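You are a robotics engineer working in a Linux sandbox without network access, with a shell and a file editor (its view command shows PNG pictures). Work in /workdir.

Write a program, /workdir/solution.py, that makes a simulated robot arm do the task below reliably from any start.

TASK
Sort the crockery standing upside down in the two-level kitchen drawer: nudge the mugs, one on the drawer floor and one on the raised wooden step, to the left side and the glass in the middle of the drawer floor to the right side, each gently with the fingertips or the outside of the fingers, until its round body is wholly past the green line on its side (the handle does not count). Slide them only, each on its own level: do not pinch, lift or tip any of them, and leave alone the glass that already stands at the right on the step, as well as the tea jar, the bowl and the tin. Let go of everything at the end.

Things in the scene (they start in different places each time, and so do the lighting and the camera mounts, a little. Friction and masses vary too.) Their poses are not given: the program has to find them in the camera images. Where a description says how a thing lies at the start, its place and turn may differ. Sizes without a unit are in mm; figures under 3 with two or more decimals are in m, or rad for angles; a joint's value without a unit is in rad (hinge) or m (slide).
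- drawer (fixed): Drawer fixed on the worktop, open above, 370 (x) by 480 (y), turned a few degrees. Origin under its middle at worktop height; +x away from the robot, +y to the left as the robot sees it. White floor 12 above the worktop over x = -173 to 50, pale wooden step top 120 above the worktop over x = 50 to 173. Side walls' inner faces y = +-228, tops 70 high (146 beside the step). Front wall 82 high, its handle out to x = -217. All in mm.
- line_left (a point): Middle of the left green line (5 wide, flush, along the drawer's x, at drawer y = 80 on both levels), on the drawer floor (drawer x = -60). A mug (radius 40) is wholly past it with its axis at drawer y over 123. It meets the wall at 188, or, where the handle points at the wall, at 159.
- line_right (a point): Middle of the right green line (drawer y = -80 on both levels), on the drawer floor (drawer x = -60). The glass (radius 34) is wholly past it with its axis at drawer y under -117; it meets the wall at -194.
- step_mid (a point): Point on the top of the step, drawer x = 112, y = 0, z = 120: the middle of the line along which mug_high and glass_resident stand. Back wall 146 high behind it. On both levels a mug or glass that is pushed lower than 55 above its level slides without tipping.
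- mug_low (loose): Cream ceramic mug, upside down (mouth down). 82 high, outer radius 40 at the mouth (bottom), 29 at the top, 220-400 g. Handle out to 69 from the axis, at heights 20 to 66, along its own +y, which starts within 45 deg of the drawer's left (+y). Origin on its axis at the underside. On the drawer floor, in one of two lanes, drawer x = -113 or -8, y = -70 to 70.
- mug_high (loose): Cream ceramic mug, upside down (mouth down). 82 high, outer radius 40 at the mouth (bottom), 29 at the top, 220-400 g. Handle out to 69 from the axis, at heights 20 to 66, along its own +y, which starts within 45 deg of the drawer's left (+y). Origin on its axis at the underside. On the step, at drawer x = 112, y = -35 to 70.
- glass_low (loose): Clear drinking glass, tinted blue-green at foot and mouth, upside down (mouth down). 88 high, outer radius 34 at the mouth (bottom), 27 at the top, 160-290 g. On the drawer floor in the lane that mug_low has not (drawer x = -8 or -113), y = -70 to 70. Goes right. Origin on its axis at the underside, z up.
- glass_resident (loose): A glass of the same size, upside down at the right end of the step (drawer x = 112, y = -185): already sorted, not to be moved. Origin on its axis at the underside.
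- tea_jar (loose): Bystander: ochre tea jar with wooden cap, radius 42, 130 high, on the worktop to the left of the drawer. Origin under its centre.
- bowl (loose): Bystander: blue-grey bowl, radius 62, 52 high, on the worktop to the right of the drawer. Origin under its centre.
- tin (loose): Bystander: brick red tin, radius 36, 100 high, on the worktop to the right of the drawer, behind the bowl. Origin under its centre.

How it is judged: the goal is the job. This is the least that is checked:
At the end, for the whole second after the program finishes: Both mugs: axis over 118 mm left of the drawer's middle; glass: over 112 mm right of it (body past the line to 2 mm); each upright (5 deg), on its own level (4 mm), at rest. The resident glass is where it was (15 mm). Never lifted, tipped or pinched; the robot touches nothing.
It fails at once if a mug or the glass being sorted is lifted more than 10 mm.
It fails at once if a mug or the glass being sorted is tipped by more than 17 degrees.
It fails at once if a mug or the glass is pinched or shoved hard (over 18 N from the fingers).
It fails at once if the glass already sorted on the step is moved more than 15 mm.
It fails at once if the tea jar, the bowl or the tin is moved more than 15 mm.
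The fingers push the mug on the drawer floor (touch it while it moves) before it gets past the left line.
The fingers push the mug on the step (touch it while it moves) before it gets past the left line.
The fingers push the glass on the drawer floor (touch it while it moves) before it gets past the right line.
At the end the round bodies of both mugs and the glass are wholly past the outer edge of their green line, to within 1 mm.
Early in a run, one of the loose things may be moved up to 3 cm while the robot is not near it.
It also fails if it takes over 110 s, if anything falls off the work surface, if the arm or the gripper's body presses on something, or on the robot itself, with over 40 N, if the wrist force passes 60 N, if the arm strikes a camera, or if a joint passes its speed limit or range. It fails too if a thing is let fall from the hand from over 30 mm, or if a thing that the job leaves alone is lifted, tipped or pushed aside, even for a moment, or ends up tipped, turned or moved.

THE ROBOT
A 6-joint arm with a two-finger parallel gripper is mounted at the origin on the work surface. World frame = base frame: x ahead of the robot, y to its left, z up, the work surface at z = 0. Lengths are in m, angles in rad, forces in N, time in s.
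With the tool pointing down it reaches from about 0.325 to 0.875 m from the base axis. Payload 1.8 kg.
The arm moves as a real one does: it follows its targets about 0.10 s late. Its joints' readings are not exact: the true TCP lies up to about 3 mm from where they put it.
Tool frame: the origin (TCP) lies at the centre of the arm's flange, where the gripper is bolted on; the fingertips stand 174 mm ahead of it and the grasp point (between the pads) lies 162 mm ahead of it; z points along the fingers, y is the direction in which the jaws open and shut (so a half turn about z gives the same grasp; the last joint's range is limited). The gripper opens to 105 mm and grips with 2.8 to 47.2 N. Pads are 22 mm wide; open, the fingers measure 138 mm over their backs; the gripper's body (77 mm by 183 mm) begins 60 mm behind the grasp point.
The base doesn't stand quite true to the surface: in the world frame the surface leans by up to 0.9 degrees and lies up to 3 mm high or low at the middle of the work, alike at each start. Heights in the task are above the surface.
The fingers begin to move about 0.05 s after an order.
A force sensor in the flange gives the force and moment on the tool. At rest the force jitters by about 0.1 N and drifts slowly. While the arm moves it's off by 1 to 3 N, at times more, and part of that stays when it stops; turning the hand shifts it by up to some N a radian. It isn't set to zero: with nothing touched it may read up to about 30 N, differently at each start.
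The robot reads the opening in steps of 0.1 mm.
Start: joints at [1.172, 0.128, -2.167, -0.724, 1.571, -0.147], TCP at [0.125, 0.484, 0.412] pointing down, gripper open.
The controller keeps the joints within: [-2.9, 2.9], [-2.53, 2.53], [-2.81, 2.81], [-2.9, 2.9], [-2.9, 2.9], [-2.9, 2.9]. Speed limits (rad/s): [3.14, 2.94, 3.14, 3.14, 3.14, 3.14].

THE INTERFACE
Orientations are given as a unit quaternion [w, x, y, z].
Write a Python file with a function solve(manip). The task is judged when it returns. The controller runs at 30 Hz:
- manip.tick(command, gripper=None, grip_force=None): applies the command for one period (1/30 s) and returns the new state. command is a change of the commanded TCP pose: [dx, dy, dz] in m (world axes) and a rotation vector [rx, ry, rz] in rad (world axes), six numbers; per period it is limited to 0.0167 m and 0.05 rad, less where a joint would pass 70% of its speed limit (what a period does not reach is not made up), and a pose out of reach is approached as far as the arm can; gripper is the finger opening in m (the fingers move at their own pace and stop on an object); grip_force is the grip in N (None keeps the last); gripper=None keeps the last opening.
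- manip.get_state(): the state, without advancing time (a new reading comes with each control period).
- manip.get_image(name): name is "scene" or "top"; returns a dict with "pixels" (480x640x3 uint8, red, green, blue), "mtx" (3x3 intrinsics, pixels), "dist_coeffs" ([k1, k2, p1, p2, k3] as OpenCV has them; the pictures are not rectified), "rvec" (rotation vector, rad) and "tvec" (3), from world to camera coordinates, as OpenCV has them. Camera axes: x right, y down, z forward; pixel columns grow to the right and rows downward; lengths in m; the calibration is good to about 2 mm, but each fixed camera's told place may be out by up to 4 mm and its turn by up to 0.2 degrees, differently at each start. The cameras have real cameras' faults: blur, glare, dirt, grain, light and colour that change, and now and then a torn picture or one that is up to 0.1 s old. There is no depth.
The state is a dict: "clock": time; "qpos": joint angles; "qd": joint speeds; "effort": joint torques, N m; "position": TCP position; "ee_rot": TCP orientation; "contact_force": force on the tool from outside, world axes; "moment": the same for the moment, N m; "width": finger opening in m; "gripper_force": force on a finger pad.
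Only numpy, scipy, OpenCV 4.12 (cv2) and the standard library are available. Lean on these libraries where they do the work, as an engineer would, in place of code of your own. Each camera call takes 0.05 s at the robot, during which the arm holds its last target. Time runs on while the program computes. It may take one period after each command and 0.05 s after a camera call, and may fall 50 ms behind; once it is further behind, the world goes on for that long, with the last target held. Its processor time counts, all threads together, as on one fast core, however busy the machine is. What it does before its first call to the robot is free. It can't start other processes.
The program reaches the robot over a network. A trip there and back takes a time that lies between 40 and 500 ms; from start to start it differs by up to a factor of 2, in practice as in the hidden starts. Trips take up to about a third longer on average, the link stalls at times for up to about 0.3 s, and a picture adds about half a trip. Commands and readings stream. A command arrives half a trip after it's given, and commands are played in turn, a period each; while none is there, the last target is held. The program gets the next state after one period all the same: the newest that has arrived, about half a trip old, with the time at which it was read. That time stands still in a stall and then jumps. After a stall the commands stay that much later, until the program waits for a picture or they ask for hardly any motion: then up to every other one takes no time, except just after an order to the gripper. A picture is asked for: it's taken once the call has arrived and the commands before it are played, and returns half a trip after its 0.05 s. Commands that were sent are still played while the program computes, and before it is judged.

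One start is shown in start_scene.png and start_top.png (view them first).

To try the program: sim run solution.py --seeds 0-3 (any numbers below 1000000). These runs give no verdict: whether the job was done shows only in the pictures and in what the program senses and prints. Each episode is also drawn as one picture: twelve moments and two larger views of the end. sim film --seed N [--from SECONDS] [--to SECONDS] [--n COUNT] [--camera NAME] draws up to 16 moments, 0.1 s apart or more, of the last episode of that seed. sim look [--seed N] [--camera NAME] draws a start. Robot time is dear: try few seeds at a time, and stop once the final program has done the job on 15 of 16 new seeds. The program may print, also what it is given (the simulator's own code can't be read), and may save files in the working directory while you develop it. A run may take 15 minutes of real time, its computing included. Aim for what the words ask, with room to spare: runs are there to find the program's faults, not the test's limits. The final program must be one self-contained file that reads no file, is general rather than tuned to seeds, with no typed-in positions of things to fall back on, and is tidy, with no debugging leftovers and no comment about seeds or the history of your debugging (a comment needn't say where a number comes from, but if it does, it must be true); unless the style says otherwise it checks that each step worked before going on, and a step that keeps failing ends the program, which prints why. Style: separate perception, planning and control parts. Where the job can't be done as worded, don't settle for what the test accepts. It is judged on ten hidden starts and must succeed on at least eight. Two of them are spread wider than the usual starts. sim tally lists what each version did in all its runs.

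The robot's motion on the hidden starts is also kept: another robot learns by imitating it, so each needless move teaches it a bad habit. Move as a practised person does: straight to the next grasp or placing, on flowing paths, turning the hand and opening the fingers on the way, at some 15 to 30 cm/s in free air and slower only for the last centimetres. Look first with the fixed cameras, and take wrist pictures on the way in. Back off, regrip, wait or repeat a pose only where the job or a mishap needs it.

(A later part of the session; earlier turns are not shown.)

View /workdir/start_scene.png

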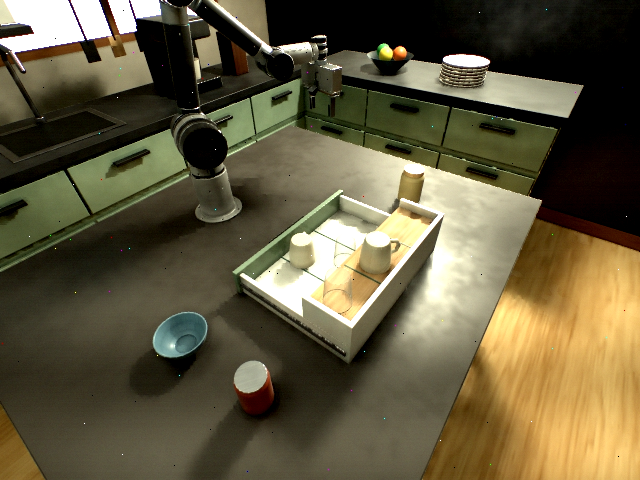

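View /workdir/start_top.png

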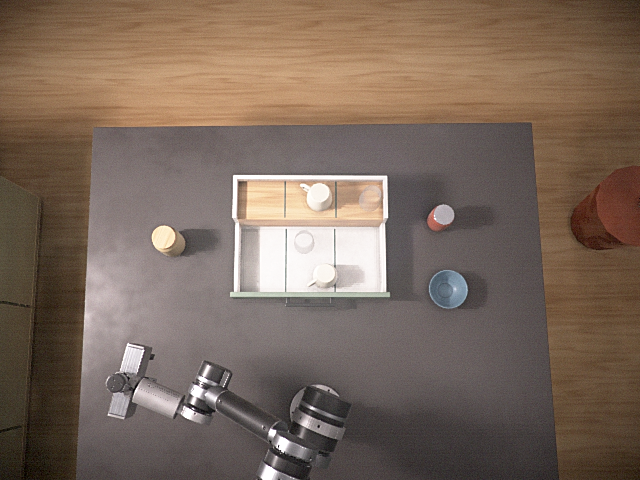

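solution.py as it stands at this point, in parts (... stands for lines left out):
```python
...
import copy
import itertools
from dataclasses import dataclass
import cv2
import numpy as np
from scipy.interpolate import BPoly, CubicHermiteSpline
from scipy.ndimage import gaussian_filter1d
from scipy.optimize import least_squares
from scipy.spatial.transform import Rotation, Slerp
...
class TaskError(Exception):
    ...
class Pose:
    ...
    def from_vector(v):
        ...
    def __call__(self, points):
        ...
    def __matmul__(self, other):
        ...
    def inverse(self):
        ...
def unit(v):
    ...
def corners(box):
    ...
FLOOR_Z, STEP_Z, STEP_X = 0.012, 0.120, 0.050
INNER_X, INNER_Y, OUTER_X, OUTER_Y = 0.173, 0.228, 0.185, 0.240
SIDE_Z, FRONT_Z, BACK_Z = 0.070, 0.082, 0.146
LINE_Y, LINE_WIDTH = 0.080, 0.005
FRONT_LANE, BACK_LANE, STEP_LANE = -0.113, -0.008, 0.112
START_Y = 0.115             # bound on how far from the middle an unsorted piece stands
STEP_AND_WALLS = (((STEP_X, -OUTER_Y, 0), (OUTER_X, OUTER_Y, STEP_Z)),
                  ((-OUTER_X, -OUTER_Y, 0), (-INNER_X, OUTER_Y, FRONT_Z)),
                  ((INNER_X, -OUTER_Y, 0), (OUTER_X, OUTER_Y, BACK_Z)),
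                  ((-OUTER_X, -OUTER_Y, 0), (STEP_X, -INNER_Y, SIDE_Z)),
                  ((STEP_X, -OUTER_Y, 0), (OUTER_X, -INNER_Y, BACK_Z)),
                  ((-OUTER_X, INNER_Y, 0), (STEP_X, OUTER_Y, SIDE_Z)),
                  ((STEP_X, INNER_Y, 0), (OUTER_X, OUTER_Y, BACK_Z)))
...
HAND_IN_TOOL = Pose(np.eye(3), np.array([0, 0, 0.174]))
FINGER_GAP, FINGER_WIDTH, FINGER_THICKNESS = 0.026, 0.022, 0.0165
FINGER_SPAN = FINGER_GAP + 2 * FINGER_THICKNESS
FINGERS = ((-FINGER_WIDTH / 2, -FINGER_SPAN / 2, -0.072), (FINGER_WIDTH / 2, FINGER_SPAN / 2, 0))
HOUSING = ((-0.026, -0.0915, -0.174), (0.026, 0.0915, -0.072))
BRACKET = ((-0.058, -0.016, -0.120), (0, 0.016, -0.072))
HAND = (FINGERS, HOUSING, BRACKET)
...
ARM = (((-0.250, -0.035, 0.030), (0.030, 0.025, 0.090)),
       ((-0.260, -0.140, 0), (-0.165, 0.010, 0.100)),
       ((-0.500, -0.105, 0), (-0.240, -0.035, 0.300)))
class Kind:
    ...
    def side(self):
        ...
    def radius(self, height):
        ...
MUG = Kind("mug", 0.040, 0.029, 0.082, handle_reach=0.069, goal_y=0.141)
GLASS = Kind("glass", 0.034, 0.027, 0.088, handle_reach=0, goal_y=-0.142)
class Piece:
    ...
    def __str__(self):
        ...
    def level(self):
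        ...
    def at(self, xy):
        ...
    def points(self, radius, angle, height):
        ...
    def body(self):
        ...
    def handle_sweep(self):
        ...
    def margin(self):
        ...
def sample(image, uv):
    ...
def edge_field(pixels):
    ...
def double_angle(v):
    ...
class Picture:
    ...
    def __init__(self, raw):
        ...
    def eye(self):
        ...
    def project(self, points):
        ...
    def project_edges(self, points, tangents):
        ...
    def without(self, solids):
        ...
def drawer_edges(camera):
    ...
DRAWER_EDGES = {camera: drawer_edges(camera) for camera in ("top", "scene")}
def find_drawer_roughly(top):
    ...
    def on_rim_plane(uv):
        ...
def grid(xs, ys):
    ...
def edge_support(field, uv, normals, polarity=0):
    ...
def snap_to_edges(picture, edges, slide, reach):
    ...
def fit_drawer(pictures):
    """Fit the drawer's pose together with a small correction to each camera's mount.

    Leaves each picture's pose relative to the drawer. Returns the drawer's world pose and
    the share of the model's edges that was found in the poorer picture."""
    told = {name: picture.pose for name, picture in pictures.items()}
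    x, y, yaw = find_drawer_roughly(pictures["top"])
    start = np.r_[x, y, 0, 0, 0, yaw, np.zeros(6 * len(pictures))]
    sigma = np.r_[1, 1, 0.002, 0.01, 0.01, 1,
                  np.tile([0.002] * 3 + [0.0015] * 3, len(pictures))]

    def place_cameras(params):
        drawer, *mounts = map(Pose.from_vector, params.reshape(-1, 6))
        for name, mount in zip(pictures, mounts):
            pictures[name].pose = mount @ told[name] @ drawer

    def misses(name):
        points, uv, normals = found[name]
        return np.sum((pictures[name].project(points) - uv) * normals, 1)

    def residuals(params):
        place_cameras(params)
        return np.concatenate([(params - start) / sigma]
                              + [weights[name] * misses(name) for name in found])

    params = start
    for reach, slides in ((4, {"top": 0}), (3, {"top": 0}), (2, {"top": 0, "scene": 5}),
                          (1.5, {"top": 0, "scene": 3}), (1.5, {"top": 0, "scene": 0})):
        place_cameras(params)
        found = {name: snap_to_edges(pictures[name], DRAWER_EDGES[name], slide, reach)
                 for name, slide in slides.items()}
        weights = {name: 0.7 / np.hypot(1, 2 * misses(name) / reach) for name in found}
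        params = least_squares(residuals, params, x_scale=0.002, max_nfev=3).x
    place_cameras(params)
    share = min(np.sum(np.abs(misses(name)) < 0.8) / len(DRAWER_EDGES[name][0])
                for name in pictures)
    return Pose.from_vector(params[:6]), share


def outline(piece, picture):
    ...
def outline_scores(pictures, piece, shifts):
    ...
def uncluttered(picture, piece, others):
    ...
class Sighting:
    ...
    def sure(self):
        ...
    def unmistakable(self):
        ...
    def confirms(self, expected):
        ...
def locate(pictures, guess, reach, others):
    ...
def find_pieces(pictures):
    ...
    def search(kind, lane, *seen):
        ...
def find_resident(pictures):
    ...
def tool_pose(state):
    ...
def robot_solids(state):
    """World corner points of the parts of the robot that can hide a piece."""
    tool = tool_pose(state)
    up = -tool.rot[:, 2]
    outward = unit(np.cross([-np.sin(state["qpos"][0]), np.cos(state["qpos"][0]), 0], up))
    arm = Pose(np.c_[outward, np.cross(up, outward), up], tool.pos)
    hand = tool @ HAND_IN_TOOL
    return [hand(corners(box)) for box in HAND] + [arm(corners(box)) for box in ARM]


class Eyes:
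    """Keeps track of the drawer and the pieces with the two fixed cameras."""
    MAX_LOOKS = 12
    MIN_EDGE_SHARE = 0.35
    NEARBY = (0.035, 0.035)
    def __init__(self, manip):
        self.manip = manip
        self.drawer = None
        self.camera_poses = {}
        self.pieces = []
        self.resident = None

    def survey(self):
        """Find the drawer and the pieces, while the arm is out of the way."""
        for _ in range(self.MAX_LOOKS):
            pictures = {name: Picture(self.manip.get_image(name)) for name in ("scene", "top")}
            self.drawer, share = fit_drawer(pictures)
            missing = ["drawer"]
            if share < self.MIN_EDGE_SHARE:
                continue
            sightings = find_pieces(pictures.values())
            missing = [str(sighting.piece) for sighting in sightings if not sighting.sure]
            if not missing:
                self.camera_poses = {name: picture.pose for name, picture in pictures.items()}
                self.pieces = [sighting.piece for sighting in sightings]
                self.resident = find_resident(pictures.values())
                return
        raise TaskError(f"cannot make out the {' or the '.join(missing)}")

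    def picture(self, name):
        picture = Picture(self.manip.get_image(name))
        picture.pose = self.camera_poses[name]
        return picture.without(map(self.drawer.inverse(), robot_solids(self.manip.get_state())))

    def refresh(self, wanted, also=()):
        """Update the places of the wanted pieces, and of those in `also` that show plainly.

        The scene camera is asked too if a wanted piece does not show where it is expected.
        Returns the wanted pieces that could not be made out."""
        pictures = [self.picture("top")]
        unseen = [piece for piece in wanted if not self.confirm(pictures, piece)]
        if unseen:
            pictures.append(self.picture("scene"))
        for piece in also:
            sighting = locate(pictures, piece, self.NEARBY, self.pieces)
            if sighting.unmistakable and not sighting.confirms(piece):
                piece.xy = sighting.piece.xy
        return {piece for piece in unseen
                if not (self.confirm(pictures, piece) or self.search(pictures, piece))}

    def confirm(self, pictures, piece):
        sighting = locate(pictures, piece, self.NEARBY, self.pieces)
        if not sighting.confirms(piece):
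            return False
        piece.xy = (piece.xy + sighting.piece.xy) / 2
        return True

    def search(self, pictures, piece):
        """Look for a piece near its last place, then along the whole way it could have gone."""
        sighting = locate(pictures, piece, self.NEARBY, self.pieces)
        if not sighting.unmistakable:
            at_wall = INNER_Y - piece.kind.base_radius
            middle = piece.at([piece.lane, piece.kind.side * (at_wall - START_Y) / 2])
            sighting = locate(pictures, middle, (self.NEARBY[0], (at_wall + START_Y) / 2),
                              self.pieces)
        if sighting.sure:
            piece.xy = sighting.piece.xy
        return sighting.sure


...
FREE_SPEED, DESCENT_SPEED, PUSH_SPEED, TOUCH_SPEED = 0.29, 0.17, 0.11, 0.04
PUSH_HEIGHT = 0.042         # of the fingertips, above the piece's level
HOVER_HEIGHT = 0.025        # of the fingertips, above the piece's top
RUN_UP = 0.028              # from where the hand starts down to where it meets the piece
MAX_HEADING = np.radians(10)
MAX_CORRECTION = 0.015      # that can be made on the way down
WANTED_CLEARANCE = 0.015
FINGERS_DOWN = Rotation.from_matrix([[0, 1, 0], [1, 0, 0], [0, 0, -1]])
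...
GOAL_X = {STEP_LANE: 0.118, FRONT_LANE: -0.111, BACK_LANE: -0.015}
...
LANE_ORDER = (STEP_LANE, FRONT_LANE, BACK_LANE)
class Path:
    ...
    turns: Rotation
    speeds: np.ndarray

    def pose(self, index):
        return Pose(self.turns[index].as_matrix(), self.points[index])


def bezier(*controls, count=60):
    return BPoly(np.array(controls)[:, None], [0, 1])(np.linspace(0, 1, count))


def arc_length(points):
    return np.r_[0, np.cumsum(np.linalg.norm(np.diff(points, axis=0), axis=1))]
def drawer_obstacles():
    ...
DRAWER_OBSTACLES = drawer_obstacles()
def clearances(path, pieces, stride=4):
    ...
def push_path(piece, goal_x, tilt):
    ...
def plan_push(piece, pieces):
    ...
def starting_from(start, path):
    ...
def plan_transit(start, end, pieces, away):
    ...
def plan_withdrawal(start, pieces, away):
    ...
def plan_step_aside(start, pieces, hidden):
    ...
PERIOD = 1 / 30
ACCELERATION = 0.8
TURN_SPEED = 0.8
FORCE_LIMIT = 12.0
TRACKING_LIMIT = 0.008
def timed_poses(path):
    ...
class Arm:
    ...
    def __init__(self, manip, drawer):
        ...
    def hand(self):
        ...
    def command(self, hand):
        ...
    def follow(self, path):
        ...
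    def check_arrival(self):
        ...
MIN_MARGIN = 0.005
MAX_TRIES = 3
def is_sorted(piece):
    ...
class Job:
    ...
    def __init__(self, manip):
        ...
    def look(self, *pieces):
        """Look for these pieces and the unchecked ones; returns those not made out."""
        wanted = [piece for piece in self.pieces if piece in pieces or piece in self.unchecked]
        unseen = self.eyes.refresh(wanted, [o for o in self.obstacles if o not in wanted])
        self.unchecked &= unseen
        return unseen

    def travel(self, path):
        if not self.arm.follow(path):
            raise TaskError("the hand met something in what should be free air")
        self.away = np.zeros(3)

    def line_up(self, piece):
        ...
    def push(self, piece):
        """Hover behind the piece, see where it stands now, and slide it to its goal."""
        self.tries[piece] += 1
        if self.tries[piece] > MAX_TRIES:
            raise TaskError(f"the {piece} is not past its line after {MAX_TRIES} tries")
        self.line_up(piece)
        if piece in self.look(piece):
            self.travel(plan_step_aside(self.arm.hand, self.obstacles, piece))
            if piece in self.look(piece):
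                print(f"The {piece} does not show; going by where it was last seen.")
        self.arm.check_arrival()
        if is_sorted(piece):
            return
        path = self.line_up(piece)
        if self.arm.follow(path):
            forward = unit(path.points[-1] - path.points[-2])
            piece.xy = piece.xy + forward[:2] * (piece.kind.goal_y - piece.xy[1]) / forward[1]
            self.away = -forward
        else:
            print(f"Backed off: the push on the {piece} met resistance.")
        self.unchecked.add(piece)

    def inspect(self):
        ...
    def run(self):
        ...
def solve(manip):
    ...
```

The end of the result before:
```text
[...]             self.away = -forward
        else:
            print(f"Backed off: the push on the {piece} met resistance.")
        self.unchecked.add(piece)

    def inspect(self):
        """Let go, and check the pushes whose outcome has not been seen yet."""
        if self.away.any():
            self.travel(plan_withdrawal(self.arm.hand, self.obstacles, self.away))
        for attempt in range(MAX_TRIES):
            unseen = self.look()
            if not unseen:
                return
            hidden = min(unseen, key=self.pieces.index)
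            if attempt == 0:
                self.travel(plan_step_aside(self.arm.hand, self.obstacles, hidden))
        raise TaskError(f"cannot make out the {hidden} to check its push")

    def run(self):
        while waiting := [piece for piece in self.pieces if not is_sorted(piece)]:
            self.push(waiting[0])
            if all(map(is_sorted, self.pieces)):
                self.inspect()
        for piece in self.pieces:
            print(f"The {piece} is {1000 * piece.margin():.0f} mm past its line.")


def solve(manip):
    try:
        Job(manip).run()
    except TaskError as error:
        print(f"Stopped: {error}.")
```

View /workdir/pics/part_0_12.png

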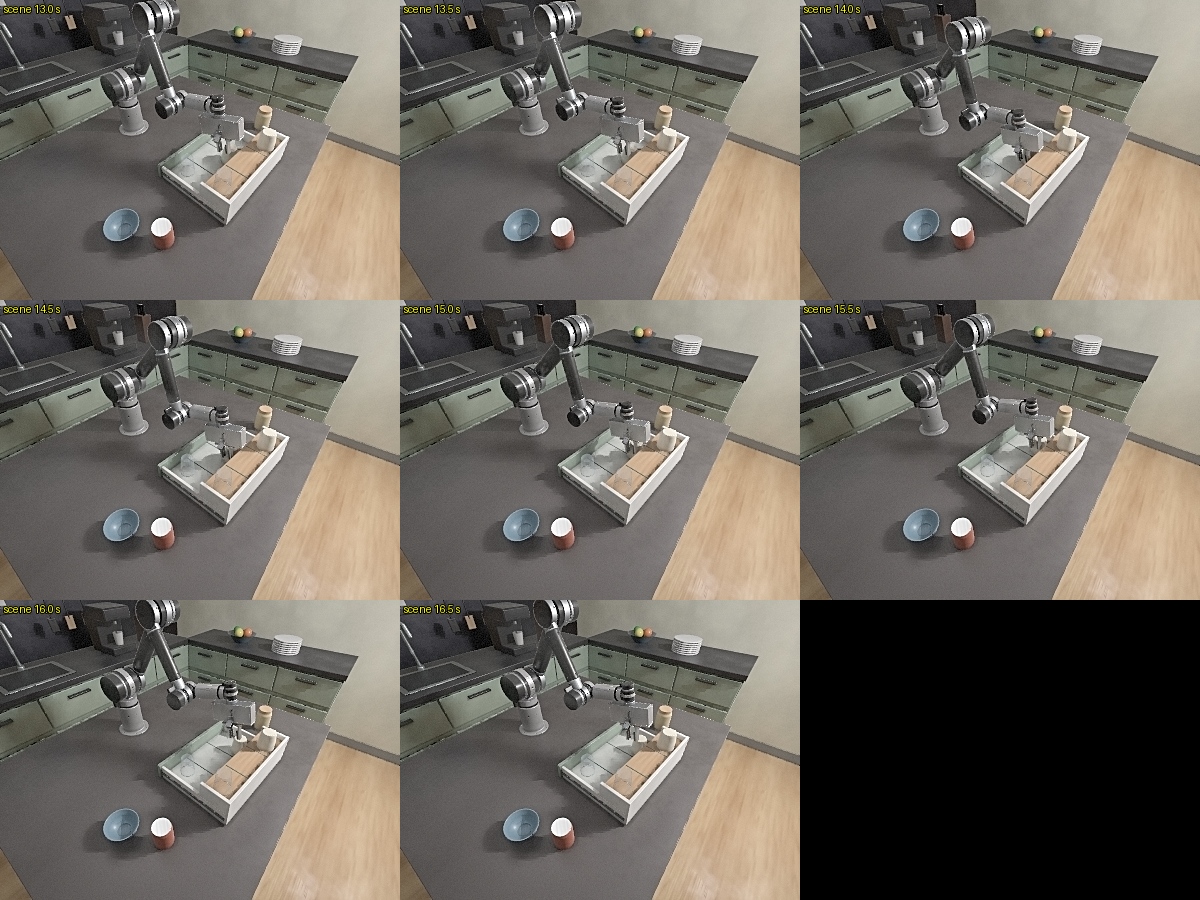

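```bash
cd /workdir; python3 - <<'E'
s=open('solution.py').read()
def rep(a,b):
    global s
    assert a in s,a
    s=s.replace(a,b)
i=s.index("    def survey"); j=s.index("    def picture(self")
s=s[:i]+'''    def survey(self):
        """Find the drawer and the pieces, while the arm is out of the way.

        A glass that does not show yet is left for later: the mug on the step may hide it."""
        for _ in range(self.MAX_LOOKS):
            pictures = {name: Picture(self.manip.get_image(name)) for name in ("top", "scene")}
            self.drawer, share = fit_drawer(pictures)
            if share < self.MIN_EDGE_SHARE:
                continue
            sightings = find_pieces(pictures.values())
            self.unplaced = {sighting.piece for sighting in sightings if not sighting.sure}
            if all(piece.kind is GLASS for piece in self.unplaced):
                self.camera_poses = {name: picture.pose for name, picture in pictures.items()}
                self.pieces = [sighting.piece for sighting in sightings]
                self.resident = find_resident(pictures.values())
                return
        raise TaskError(f"cannot make out the {'mugs' if self.unplaced else 'drawer'}")

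'''+s[j:]
rep("        self.resident = None\n","        self.resident = None\n        self.unplaced = set()       # pieces whose place is only a best guess so far\n")
rep("MAX_LOOKS = 12","MAX_LOOKS = 20")
rep("        if not sighting.confirms(piece):\n            return False","        if piece in self.unplaced or not sighting.confirms(piece):\n            return False")
rep("    def confirm(self, pictures, piece):\n","    def confirm(self, pictures, piece):\n        \"\"\"Whether the piece shows where it is expected; if so, refines its place.\"\"\"\n")
rep('''            piece.xy = sighting.piece.xy
        return sighting.sure''','''            piece.xy = sighting.piece.xy
            self.unplaced.discard(piece)
        return sighting.sure''')
rep('''        """Look for these pieces and the unchecked ones; returns those not made out."""
        wanted = [piece for piece in self.pieces if piece in pieces or piece in self.unchecked]
''','''        """Look for these pieces and all that are in doubt; returns those not made out."""
        wanted = sorted({*pieces, *self.unchecked, *self.eyes.unplaced}, key=self.pieces.index)
''')
rep('''            if piece in self.look(piece):
                print(f"The {piece} does not show; going by where it was last seen.")
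''','''            self.look_again(piece)
''')
rep('''    def travel(self, path):''','''    def look_again(self, piece):
        """Take another look for a piece, and keep looking if it has never been seen."""
        for _ in range(Eyes.MAX_LOOKS):
            if piece not in self.look(piece):
                return
            if piece not in self.eyes.unplaced:
                print(f"The {piece} does not show; going by where it was last seen.")
                return
        raise TaskError(f"cannot find the {piece}")

    def travel(self, path):''')
rep("def bezier(*controls, count=60)","def bezier(*controls, count)")
rep("    params = start\n    for reach","    # The top picture goes first, as the rough pose came from it.\n    params = start\n    for reach")
open('solution.py','w').write(s)
E
cat > inj.py <<'E'
_sv = Eyes.survey
def _survey(self):
    for _ in range(40): self.manip.tick(np.zeros(6))
    _sv(self); print('unplaced', [str(p) for p in self.unplaced], [p.xy for p in self.pieces])
Eyes.survey = _survey
E
cat solution.py devtail.py inj.py > devi.py; sim run devi.py --seeds 11 | grep -v drawn
```

```text
seed 11: ran (19.87 s, 0.72 s of it while the program computed)
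  peaks (forces smoothed over 0.04 s; joint_speed as a share of its limit): {'wrist_N': 2.83, 'joint_speed': 0.32}
  printed:
    drawer [537.4  44.4  -0.7] share 0.89
      t=2.4 glass on the step n=2 [ 112.  -182.5] 60/24 d=[ -0.  -28.5]
    unplaced [] [array([ 0.1115, -0.021 ]), array([-0.1155,  0.06  ]), array([-0.0055,  0.0165])]
      move 3.0s to [109. -92. 227.] tilt 0 dF 2.6 
      t=5.9 mug on the step n=1 [112.5 -20. ] 20/8 ??? d=[1. 1.]
      move 2.7s to [116.  98. 162.] tilt 0 dF 2.3 
      move 1.3s to [-119.  -11.  119.] tilt 0 dF 2.9 
      t=10.3 mug on the step n=1 [116.  138.5] 43/21 d=[-2.  -2.5]
      t=10.3 mug on the floor n=1 [-114.5   63. ] 14/3 ??? d=[1. 3.]
      t=10.7 mug on the floor n=2 [-114.    56.5] 49/16 d=[ 1.5 -3.5]
      move 2.0s to [-113.   98.   54.] tilt 0 dF 3.7 
      move 1.0s to [ -2.  83. 125.] tilt 9 dF 3.7 
      t=14.1 mug on the floor n=1 [-117.   143.5] 28/13 d=[-6.   2.5]
      t=14.1 glass on the floor n=1 [-5. 15.] 67/54 d=[ 0.5 -1.5]
      move 2.7s to [ -13. -103.   54.] tilt 9 dF 1.8 
      move 0.8s to [-10. -53. 144.] tilt 9 dF 2.4 
      t=18.0 glass on the floor n=1 [  10.  -180.5] 0/0 ??? d=[ 25.  -38.5]
      t=18.5 glass on the floor n=2 [ -18. -148.] 34/4 ??? d=[-3. -6.]
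    The mug on the step is 17 mm past its line.
    The mug on the floor is 20 mm past its line.
    The glass on the floor is 28 mm past its line.
    tag 0.011886
1 run
```

```bash
cd /workdir; cat > inj.py <<'E'
_sv = Eyes.survey
def _survey(self):
    _sv(self); g = self.pieces[2]; print('true', g.xy); g.xy = g.xy + [-.02, -.07]; self.unplaced = {g}
Eyes.survey = _survey
E
cat solution.py devtail.py inj.py > devi.py; sim run devi.py --seeds 11 | grep -v drawn
```

```text
seed 11: ran (19.37 s, 0.81 s of it while the program computed)
  peaks (forces smoothed over 0.04 s; joint_speed as a share of its limit): {'wrist_N': 2.88, 'joint_speed': 0.32}
  printed:
    drawer [537.3  44.5  -0.7] share 0.89
      t=1.1 glass on the step n=2 [ 112. -182.] 64/23 d=[ -0. -28.]
    true [-0.0055  0.0165]
      move 3.0s to [108. -91. 227.] tilt 0 dF 2.4 
      t=4.6 mug on the step n=1 [111.  -17.5] 38/24 d=[0. 3.]
      t=4.6 glass on the floor n=1 [  9.  -39.5] 4/2 ??? d=[34.5 14. ]
      t=5.1 glass on the floor n=2 [-56. -38.] 18/5 ??? d=[-30.5  15.5]
      t=5.1 glass on the floor n=2 [-56. -38.] 18/5 ??? d=[-30.5  15.5]
      t=5.1 glass on the floor n=2 [-3.  15.5] 28/12 d=[ 5. 55.]
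      move 2.7s to [116.  98. 162.] tilt 0 dF 3.4 
      move 1.3s to [-119.  -12.  119.] tilt 0 dF 3.4 
      t=9.5 mug on the step n=1 [116.  139.5] 54/30 d=[-2.  -1.5]
      t=9.5 mug on the floor n=1 [-114.5   58. ] 13/5 ??? d=[ 1. -1.]
      t=9.9 mug on the floor n=2 [-114.    55.5] 49/16 d=[ 1.5 -3.5]
      move 2.0s to [-113.   98.   54.] tilt 0 dF 3.8 
      move 1.0s to [  2.  82. 125.] tilt 9 dF 4.4 
      t=13.3 mug on the floor n=1 [-117.   143.5] 28/8 ??? d=[-6.   2.5]
      t=13.3 glass on the floor n=1 [-25.5  38.5] 1/0 ??? d=[-22.5  23. ]
      t=13.7 glass on the floor n=2 [-1.  9.] 22/3 ??? d=[ 2.  -6.5]
      move 2.7s to [ -12. -103.   54.] tilt 9 dF 2.1 
      move 0.8s to [ -8. -54. 144.] tilt 9 dF 3.0 
      t=17.6 glass on the floor n=1 [ -21.  -146.5] 85/65 d=[-6.  -4.5]
      t=18.0 glass on the floor n=2 [ -20.5 -146.5] 117/81 d=[-5.5 -4.5]
      t=18.0 glass on the floor n=2 [ -20.5 -146.5] 117/81 d=[-5.5 -4.5]
    The mug on the step is 18 mm past its line.
    The mug on the floor is 20 mm past its line.
    The glass on the floor is 30 mm past its line.
    tag 0.011886
1 run
```

```bash
cd /workdir; md5sum solution.py; sim run solution.py --seeds 1000-1007 | tee f1.txt | grep -v -e drawn -e printed
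```

```text
1e33ebea590af10f695e297305c871dc  solution.py
seed 1000: ran (16.89 s, 0.38 s of it while the program computed)
  peaks (forces smoothed over 0.04 s; joint_speed as a share of its limit): {'wrist_N': 1.68, 'joint_speed': 0.33}
    The mug on the step is 18 mm past its line.
    The glass on the floor is 26 mm past its line.
    The mug on the floor is 19 mm past its line.
seed 1001: ran (18.55 s, 0.38 s of it while the program computed)
  peaks (forces smoothed over 0.04 s; joint_speed as a share of its limit): {'wrist_N': 1.87, 'joint_speed': 0.32}
    The mug on the step is 18 mm past its line.
    The glass on the floor is 26 mm past its line.
    The mug on the floor is 19 mm past its line.
seed 1002: ran (18.15 s, 0.38 s of it while the program computed)
  peaks (forces smoothed over 0.04 s; joint_speed as a share of its limit): {'wrist_N': 1.89, 'joint_speed': 0.29}
    The mug on the step is 18 mm past its line.
    The mug on the floor is 20 mm past its line.
    The glass on the floor is 27 mm past its line.
seed 1003: ran (17.93 s, 0.38 s of it while the program computed)
  peaks (forces smoothed over 0.04 s; joint_speed as a share of its limit): {'wrist_N': 3.01, 'joint_speed': 0.33}
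    The mug on the step is 19 mm past its line.
    The glass on the floor is 25 mm past its line.
    The mug on the floor is 20 mm past its line.
seed 1004: ran (17.47 s, 0.33 s of it while the program computed)
  peaks (forces smoothed over 0.04 s; joint_speed as a share of its limit): {'wrist_N': 1.69, 'joint_speed': 0.3}
    The mug on the step is 18 mm past its line.
    The mug on the floor is 20 mm past its line.
    The glass on the floor is 27 mm past its line.
seed 1005: ran (17.47 s, 0.44 s of it while the program computed)
  peaks (forces smoothed over 0.04 s; joint_speed as a share of its limit): {'wrist_N': 1.47, 'joint_speed': 0.29}
    The mug on the step is 16 mm past its line.
    The mug on the floor is 17 mm past its line.
    The glass on the floor is 34 mm past its line.
seed 1006: ran (17.74 s, 0.38 s of it while the program computed)
  peaks (forces smoothed over 0.04 s; joint_speed as a share of its limit): {'wrist_N': 1.63, 'joint_speed': 0.31}
    The mug on the step is 19 mm past its line.
    The glass on the floor is 25 mm past its line.
    The mug on the floor is 20 mm past its line.
seed 1007: ran (15.06 s, 0.35 s of it while the program computed)
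  peaks (forces smoothed over 0.04 s; joint_speed as a share of its limit): {'wrist_N': 2.81, 'joint_speed': 0.34}
    The mug on the step is 19 mm past its line.
    The mug on the floor is 19 mm past its line.
    The glass on the floor is 27 mm past its line.
8 run
```

```bash
cd /workdir; sim run solution.py --seeds 1008-1015 | tee f2.txt | grep -v -e drawn -e printed; sim tally; python3 - <<'E'
import cv2,glob,numpy as np
I=[cv2.imread(glob.glob('pics/film_*_%d.png'%s)[0]) for s in range(1000,1016)]
T=[cv2.putText(cv2.resize(a[790:965,185:420],None,fx=2,fy=2,interpolation=cv2.INTER_CUBIC),str(1000+i),(5,20),0,.7,(0,255,255),2) for i,a in enumerate(I)]
cv2.imwrite('v0.png',np.vstack([np.hstack(T[i:i+4]) for i in range(0,16,4)]))
E
```

View /workdir/v0.png

```text
seed 1008: ran (17.01 s, 0.34 s of it while the program computed)
  peaks (forces smoothed over 0.04 s; joint_speed as a share of its limit): {'wrist_N': 2.77, 'joint_speed': 0.3}
    The mug on the step is 17 mm past its line.
    The mug on the floor is 18 mm past its line.
    The glass on the floor is 28 mm past its line.
seed 1009: ran (17.02 s, 0.4 s of it while the program computed)
  peaks (forces smoothed over 0.04 s; joint_speed as a share of its limit): {'wrist_N': 3.28, 'joint_speed': 0.32}
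    The mug on the step is 19 mm past its line.
    The mug on the floor is 19 mm past its line.
    The glass on the floor is 27 mm past its line.
seed 1010: ran (17.28 s, 0.44 s of it while the program computed)
  peaks (forces smoothed over 0.04 s; joint_speed as a share of its limit): {'wrist_N': 1.51, 'joint_speed': 0.28}
    The mug on the step is 18 mm past its line.
    The mug on the floor is 19 mm past its line.
    The glass on the floor is 31 mm past its line.
seed 1011: ran (18.05 s, 0.4 s of it while the program computed)
  peaks (forces smoothed over 0.04 s; joint_speed as a share of its limit): {'wrist_N': 2.53, 'joint_speed': 0.31}
    The mug on the step is 19 mm past its line.
    The mug on the floor is 20 mm past its line.
    The glass on the floor is 26 mm past its line.
seed 1012: ran (17.98 s, 0.4 s of it while the program computed)
  peaks (forces smoothed over 0.04 s; joint_speed as a share of its limit): {'wrist_N': 1.32, 'joint_speed': 0.27}
    The mug on the step is 17 mm past its line.
    The mug on the floor is 20 mm past its line.
    The glass on the floor is 28 mm past its line.
seed 1013: ran (17.51 s, 0.34 s of it while the program computed)
  peaks (forces smoothed over 0.04 s; joint_speed as a share of its limit): {'wrist_N': 1.28, 'joint_speed': 0.32}
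    The mug on the step is 18 mm past its line.
    The glass on the floor is 27 mm past its line.
    The mug on the floor is 18 mm past its line.
seed 1014: ran (18.07 s, 0.35 s of it while the program computed)
  peaks (forces smoothed over 0.04 s; joint_speed as a share of its limit): {'wrist_N': 2.1, 'joint_speed': 0.25}
    The mug on the step is 19 mm past its line.
    The mug on the floor is 20 mm past its line.
    The glass on the floor is 27 mm past its line.
seed 1015: ran (17.79 s, 0.43 s of it while the program computed)
  peaks (forces smoothed over 0.04 s; joint_speed as a share of its limit): {'wrist_N': 1.81, 'joint_speed': 0.33}
    The mug on the step is 17 mm past its line.
    The glass on the floor is 26 mm past its line.
    The mug on the floor is 18 mm past its line.
8 run
version 1, cap.py: 4 runs, on seeds 0-3; peak wrist force 0 N, highest fall 0 mm, largest shift of a thing to be left alone 0 mm
version 2, cap.py: 20 runs, on seeds 4-23; peak wrist force 0 N, highest fall 0 mm, largest shift of a thing to be left alone 0 mm
version 3, mv.py: 1 runs, on seeds 3; peak wrist force 1 N, highest fall 0 mm, largest shift of a thing to be left alone 0 mm
version 4, dev.py: 3 runs, on seeds 3-5; peak wrist force 2 N, highest fall 0 mm, largest shift of a thing to be left alone 0 mm
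version 5, dev.py: 6 runs, on seeds 9-14; peak wrist force 2 N, highest fall 0 mm, largest shift of a thing to be left alone 0 mm
version 6, devi.py: 2 runs, on seeds 14-15; peak wrist force 3 N, highest fall 0 mm, largest shift of a thing to be left alone 0 mm
version 7, devi.py: 1 runs, on seeds 11; peak wrist force 3 N, highest fall 0 mm, largest shift of a thing to be left alone 0 mm
version 8, devi.py: 1 runs, on seeds 11; peak wrist force 3 N, highest fall 0 mm, largest shift of a thing to be left alone 0 mm
version 9, solution.py as it stands: 16 runs, on seeds 1000-1015; peak wrist force 3 N, highest fall 0 mm, largest shift of a thing to be left alone 0 mm
```

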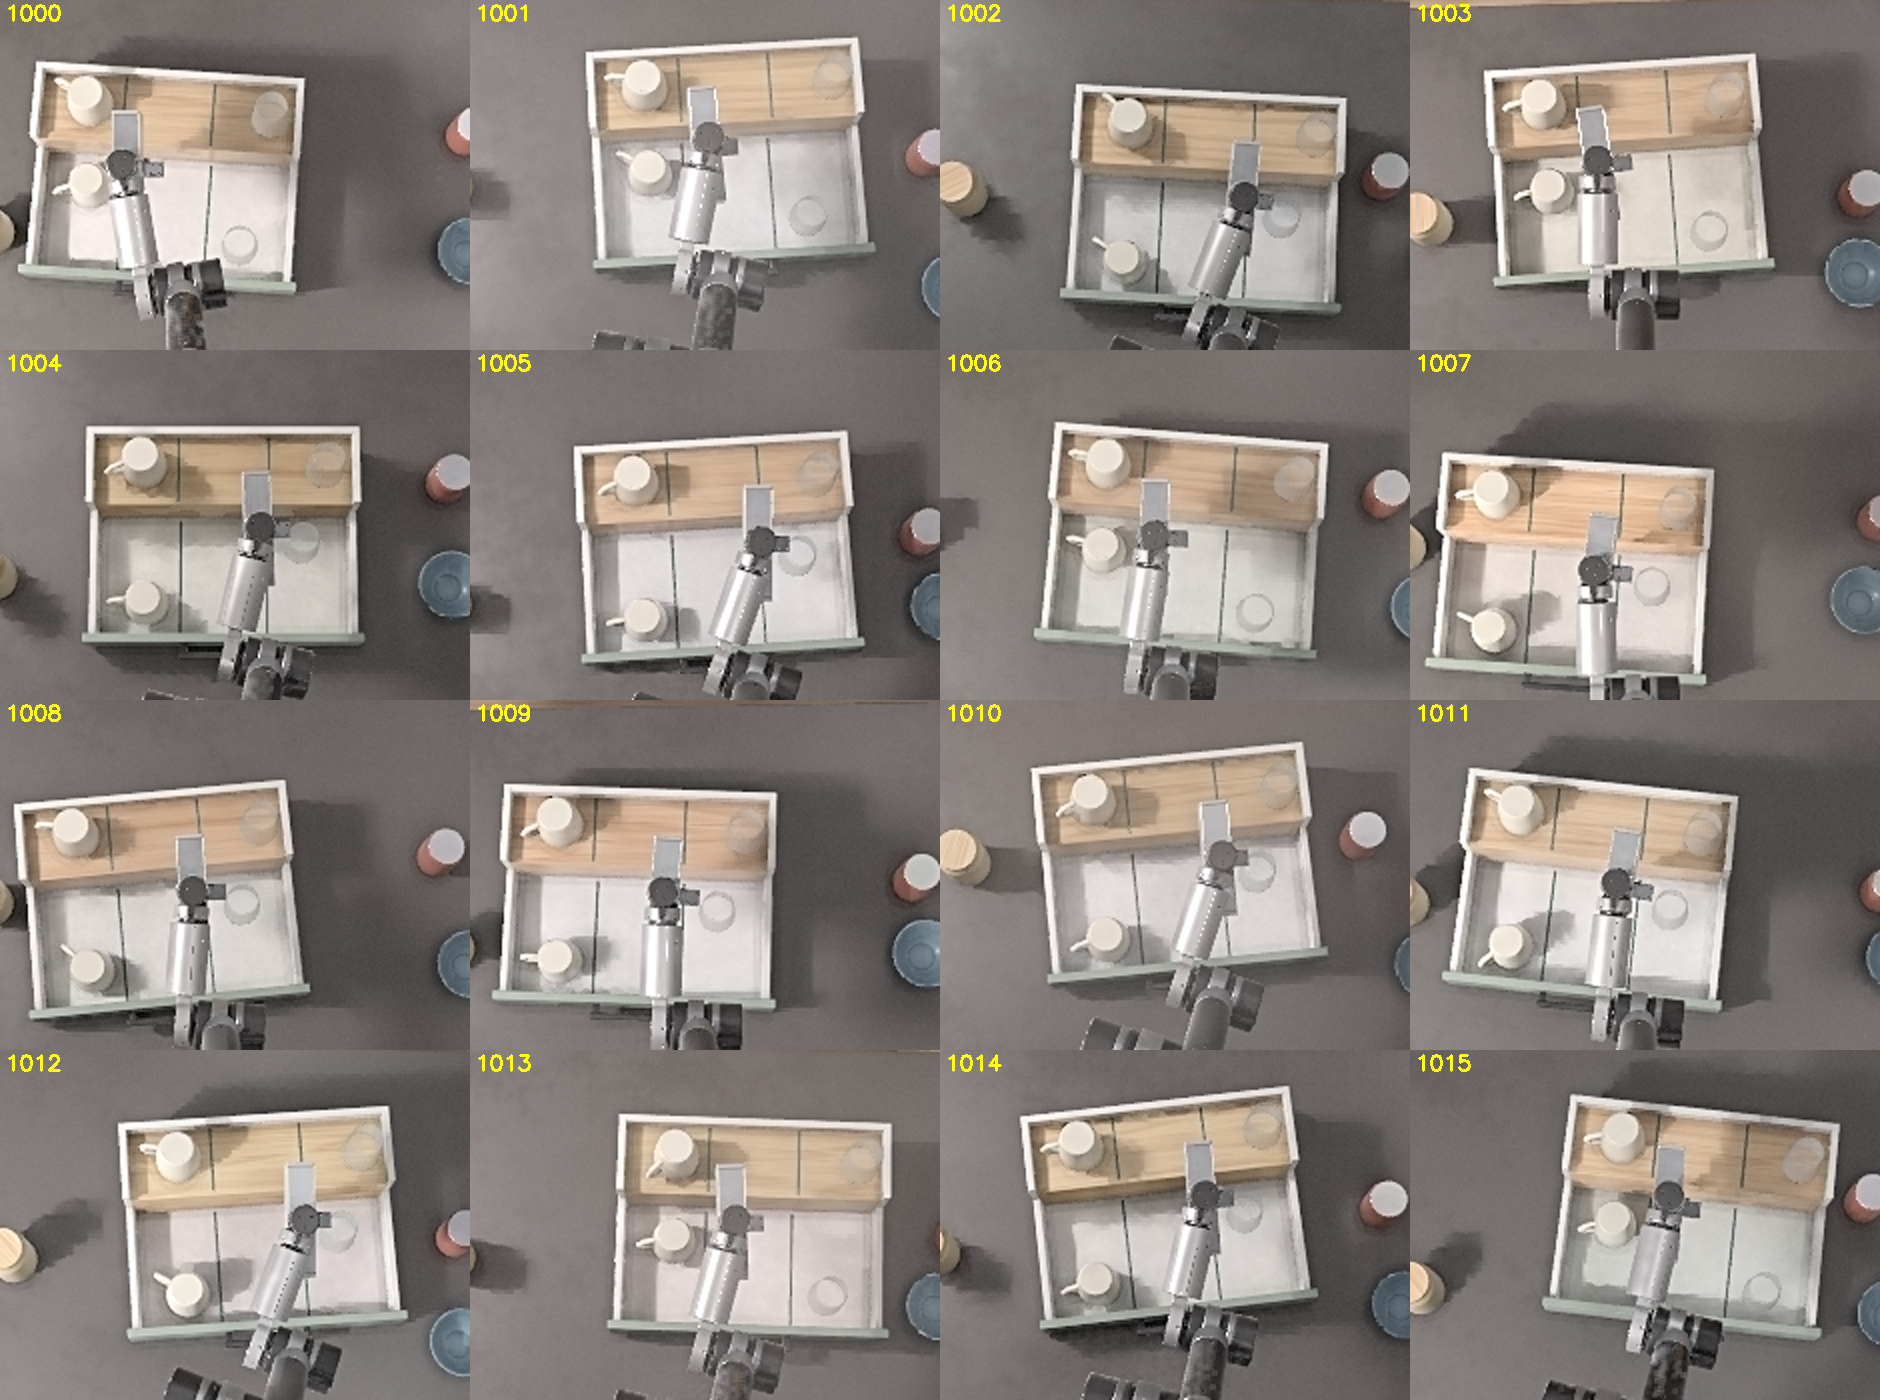

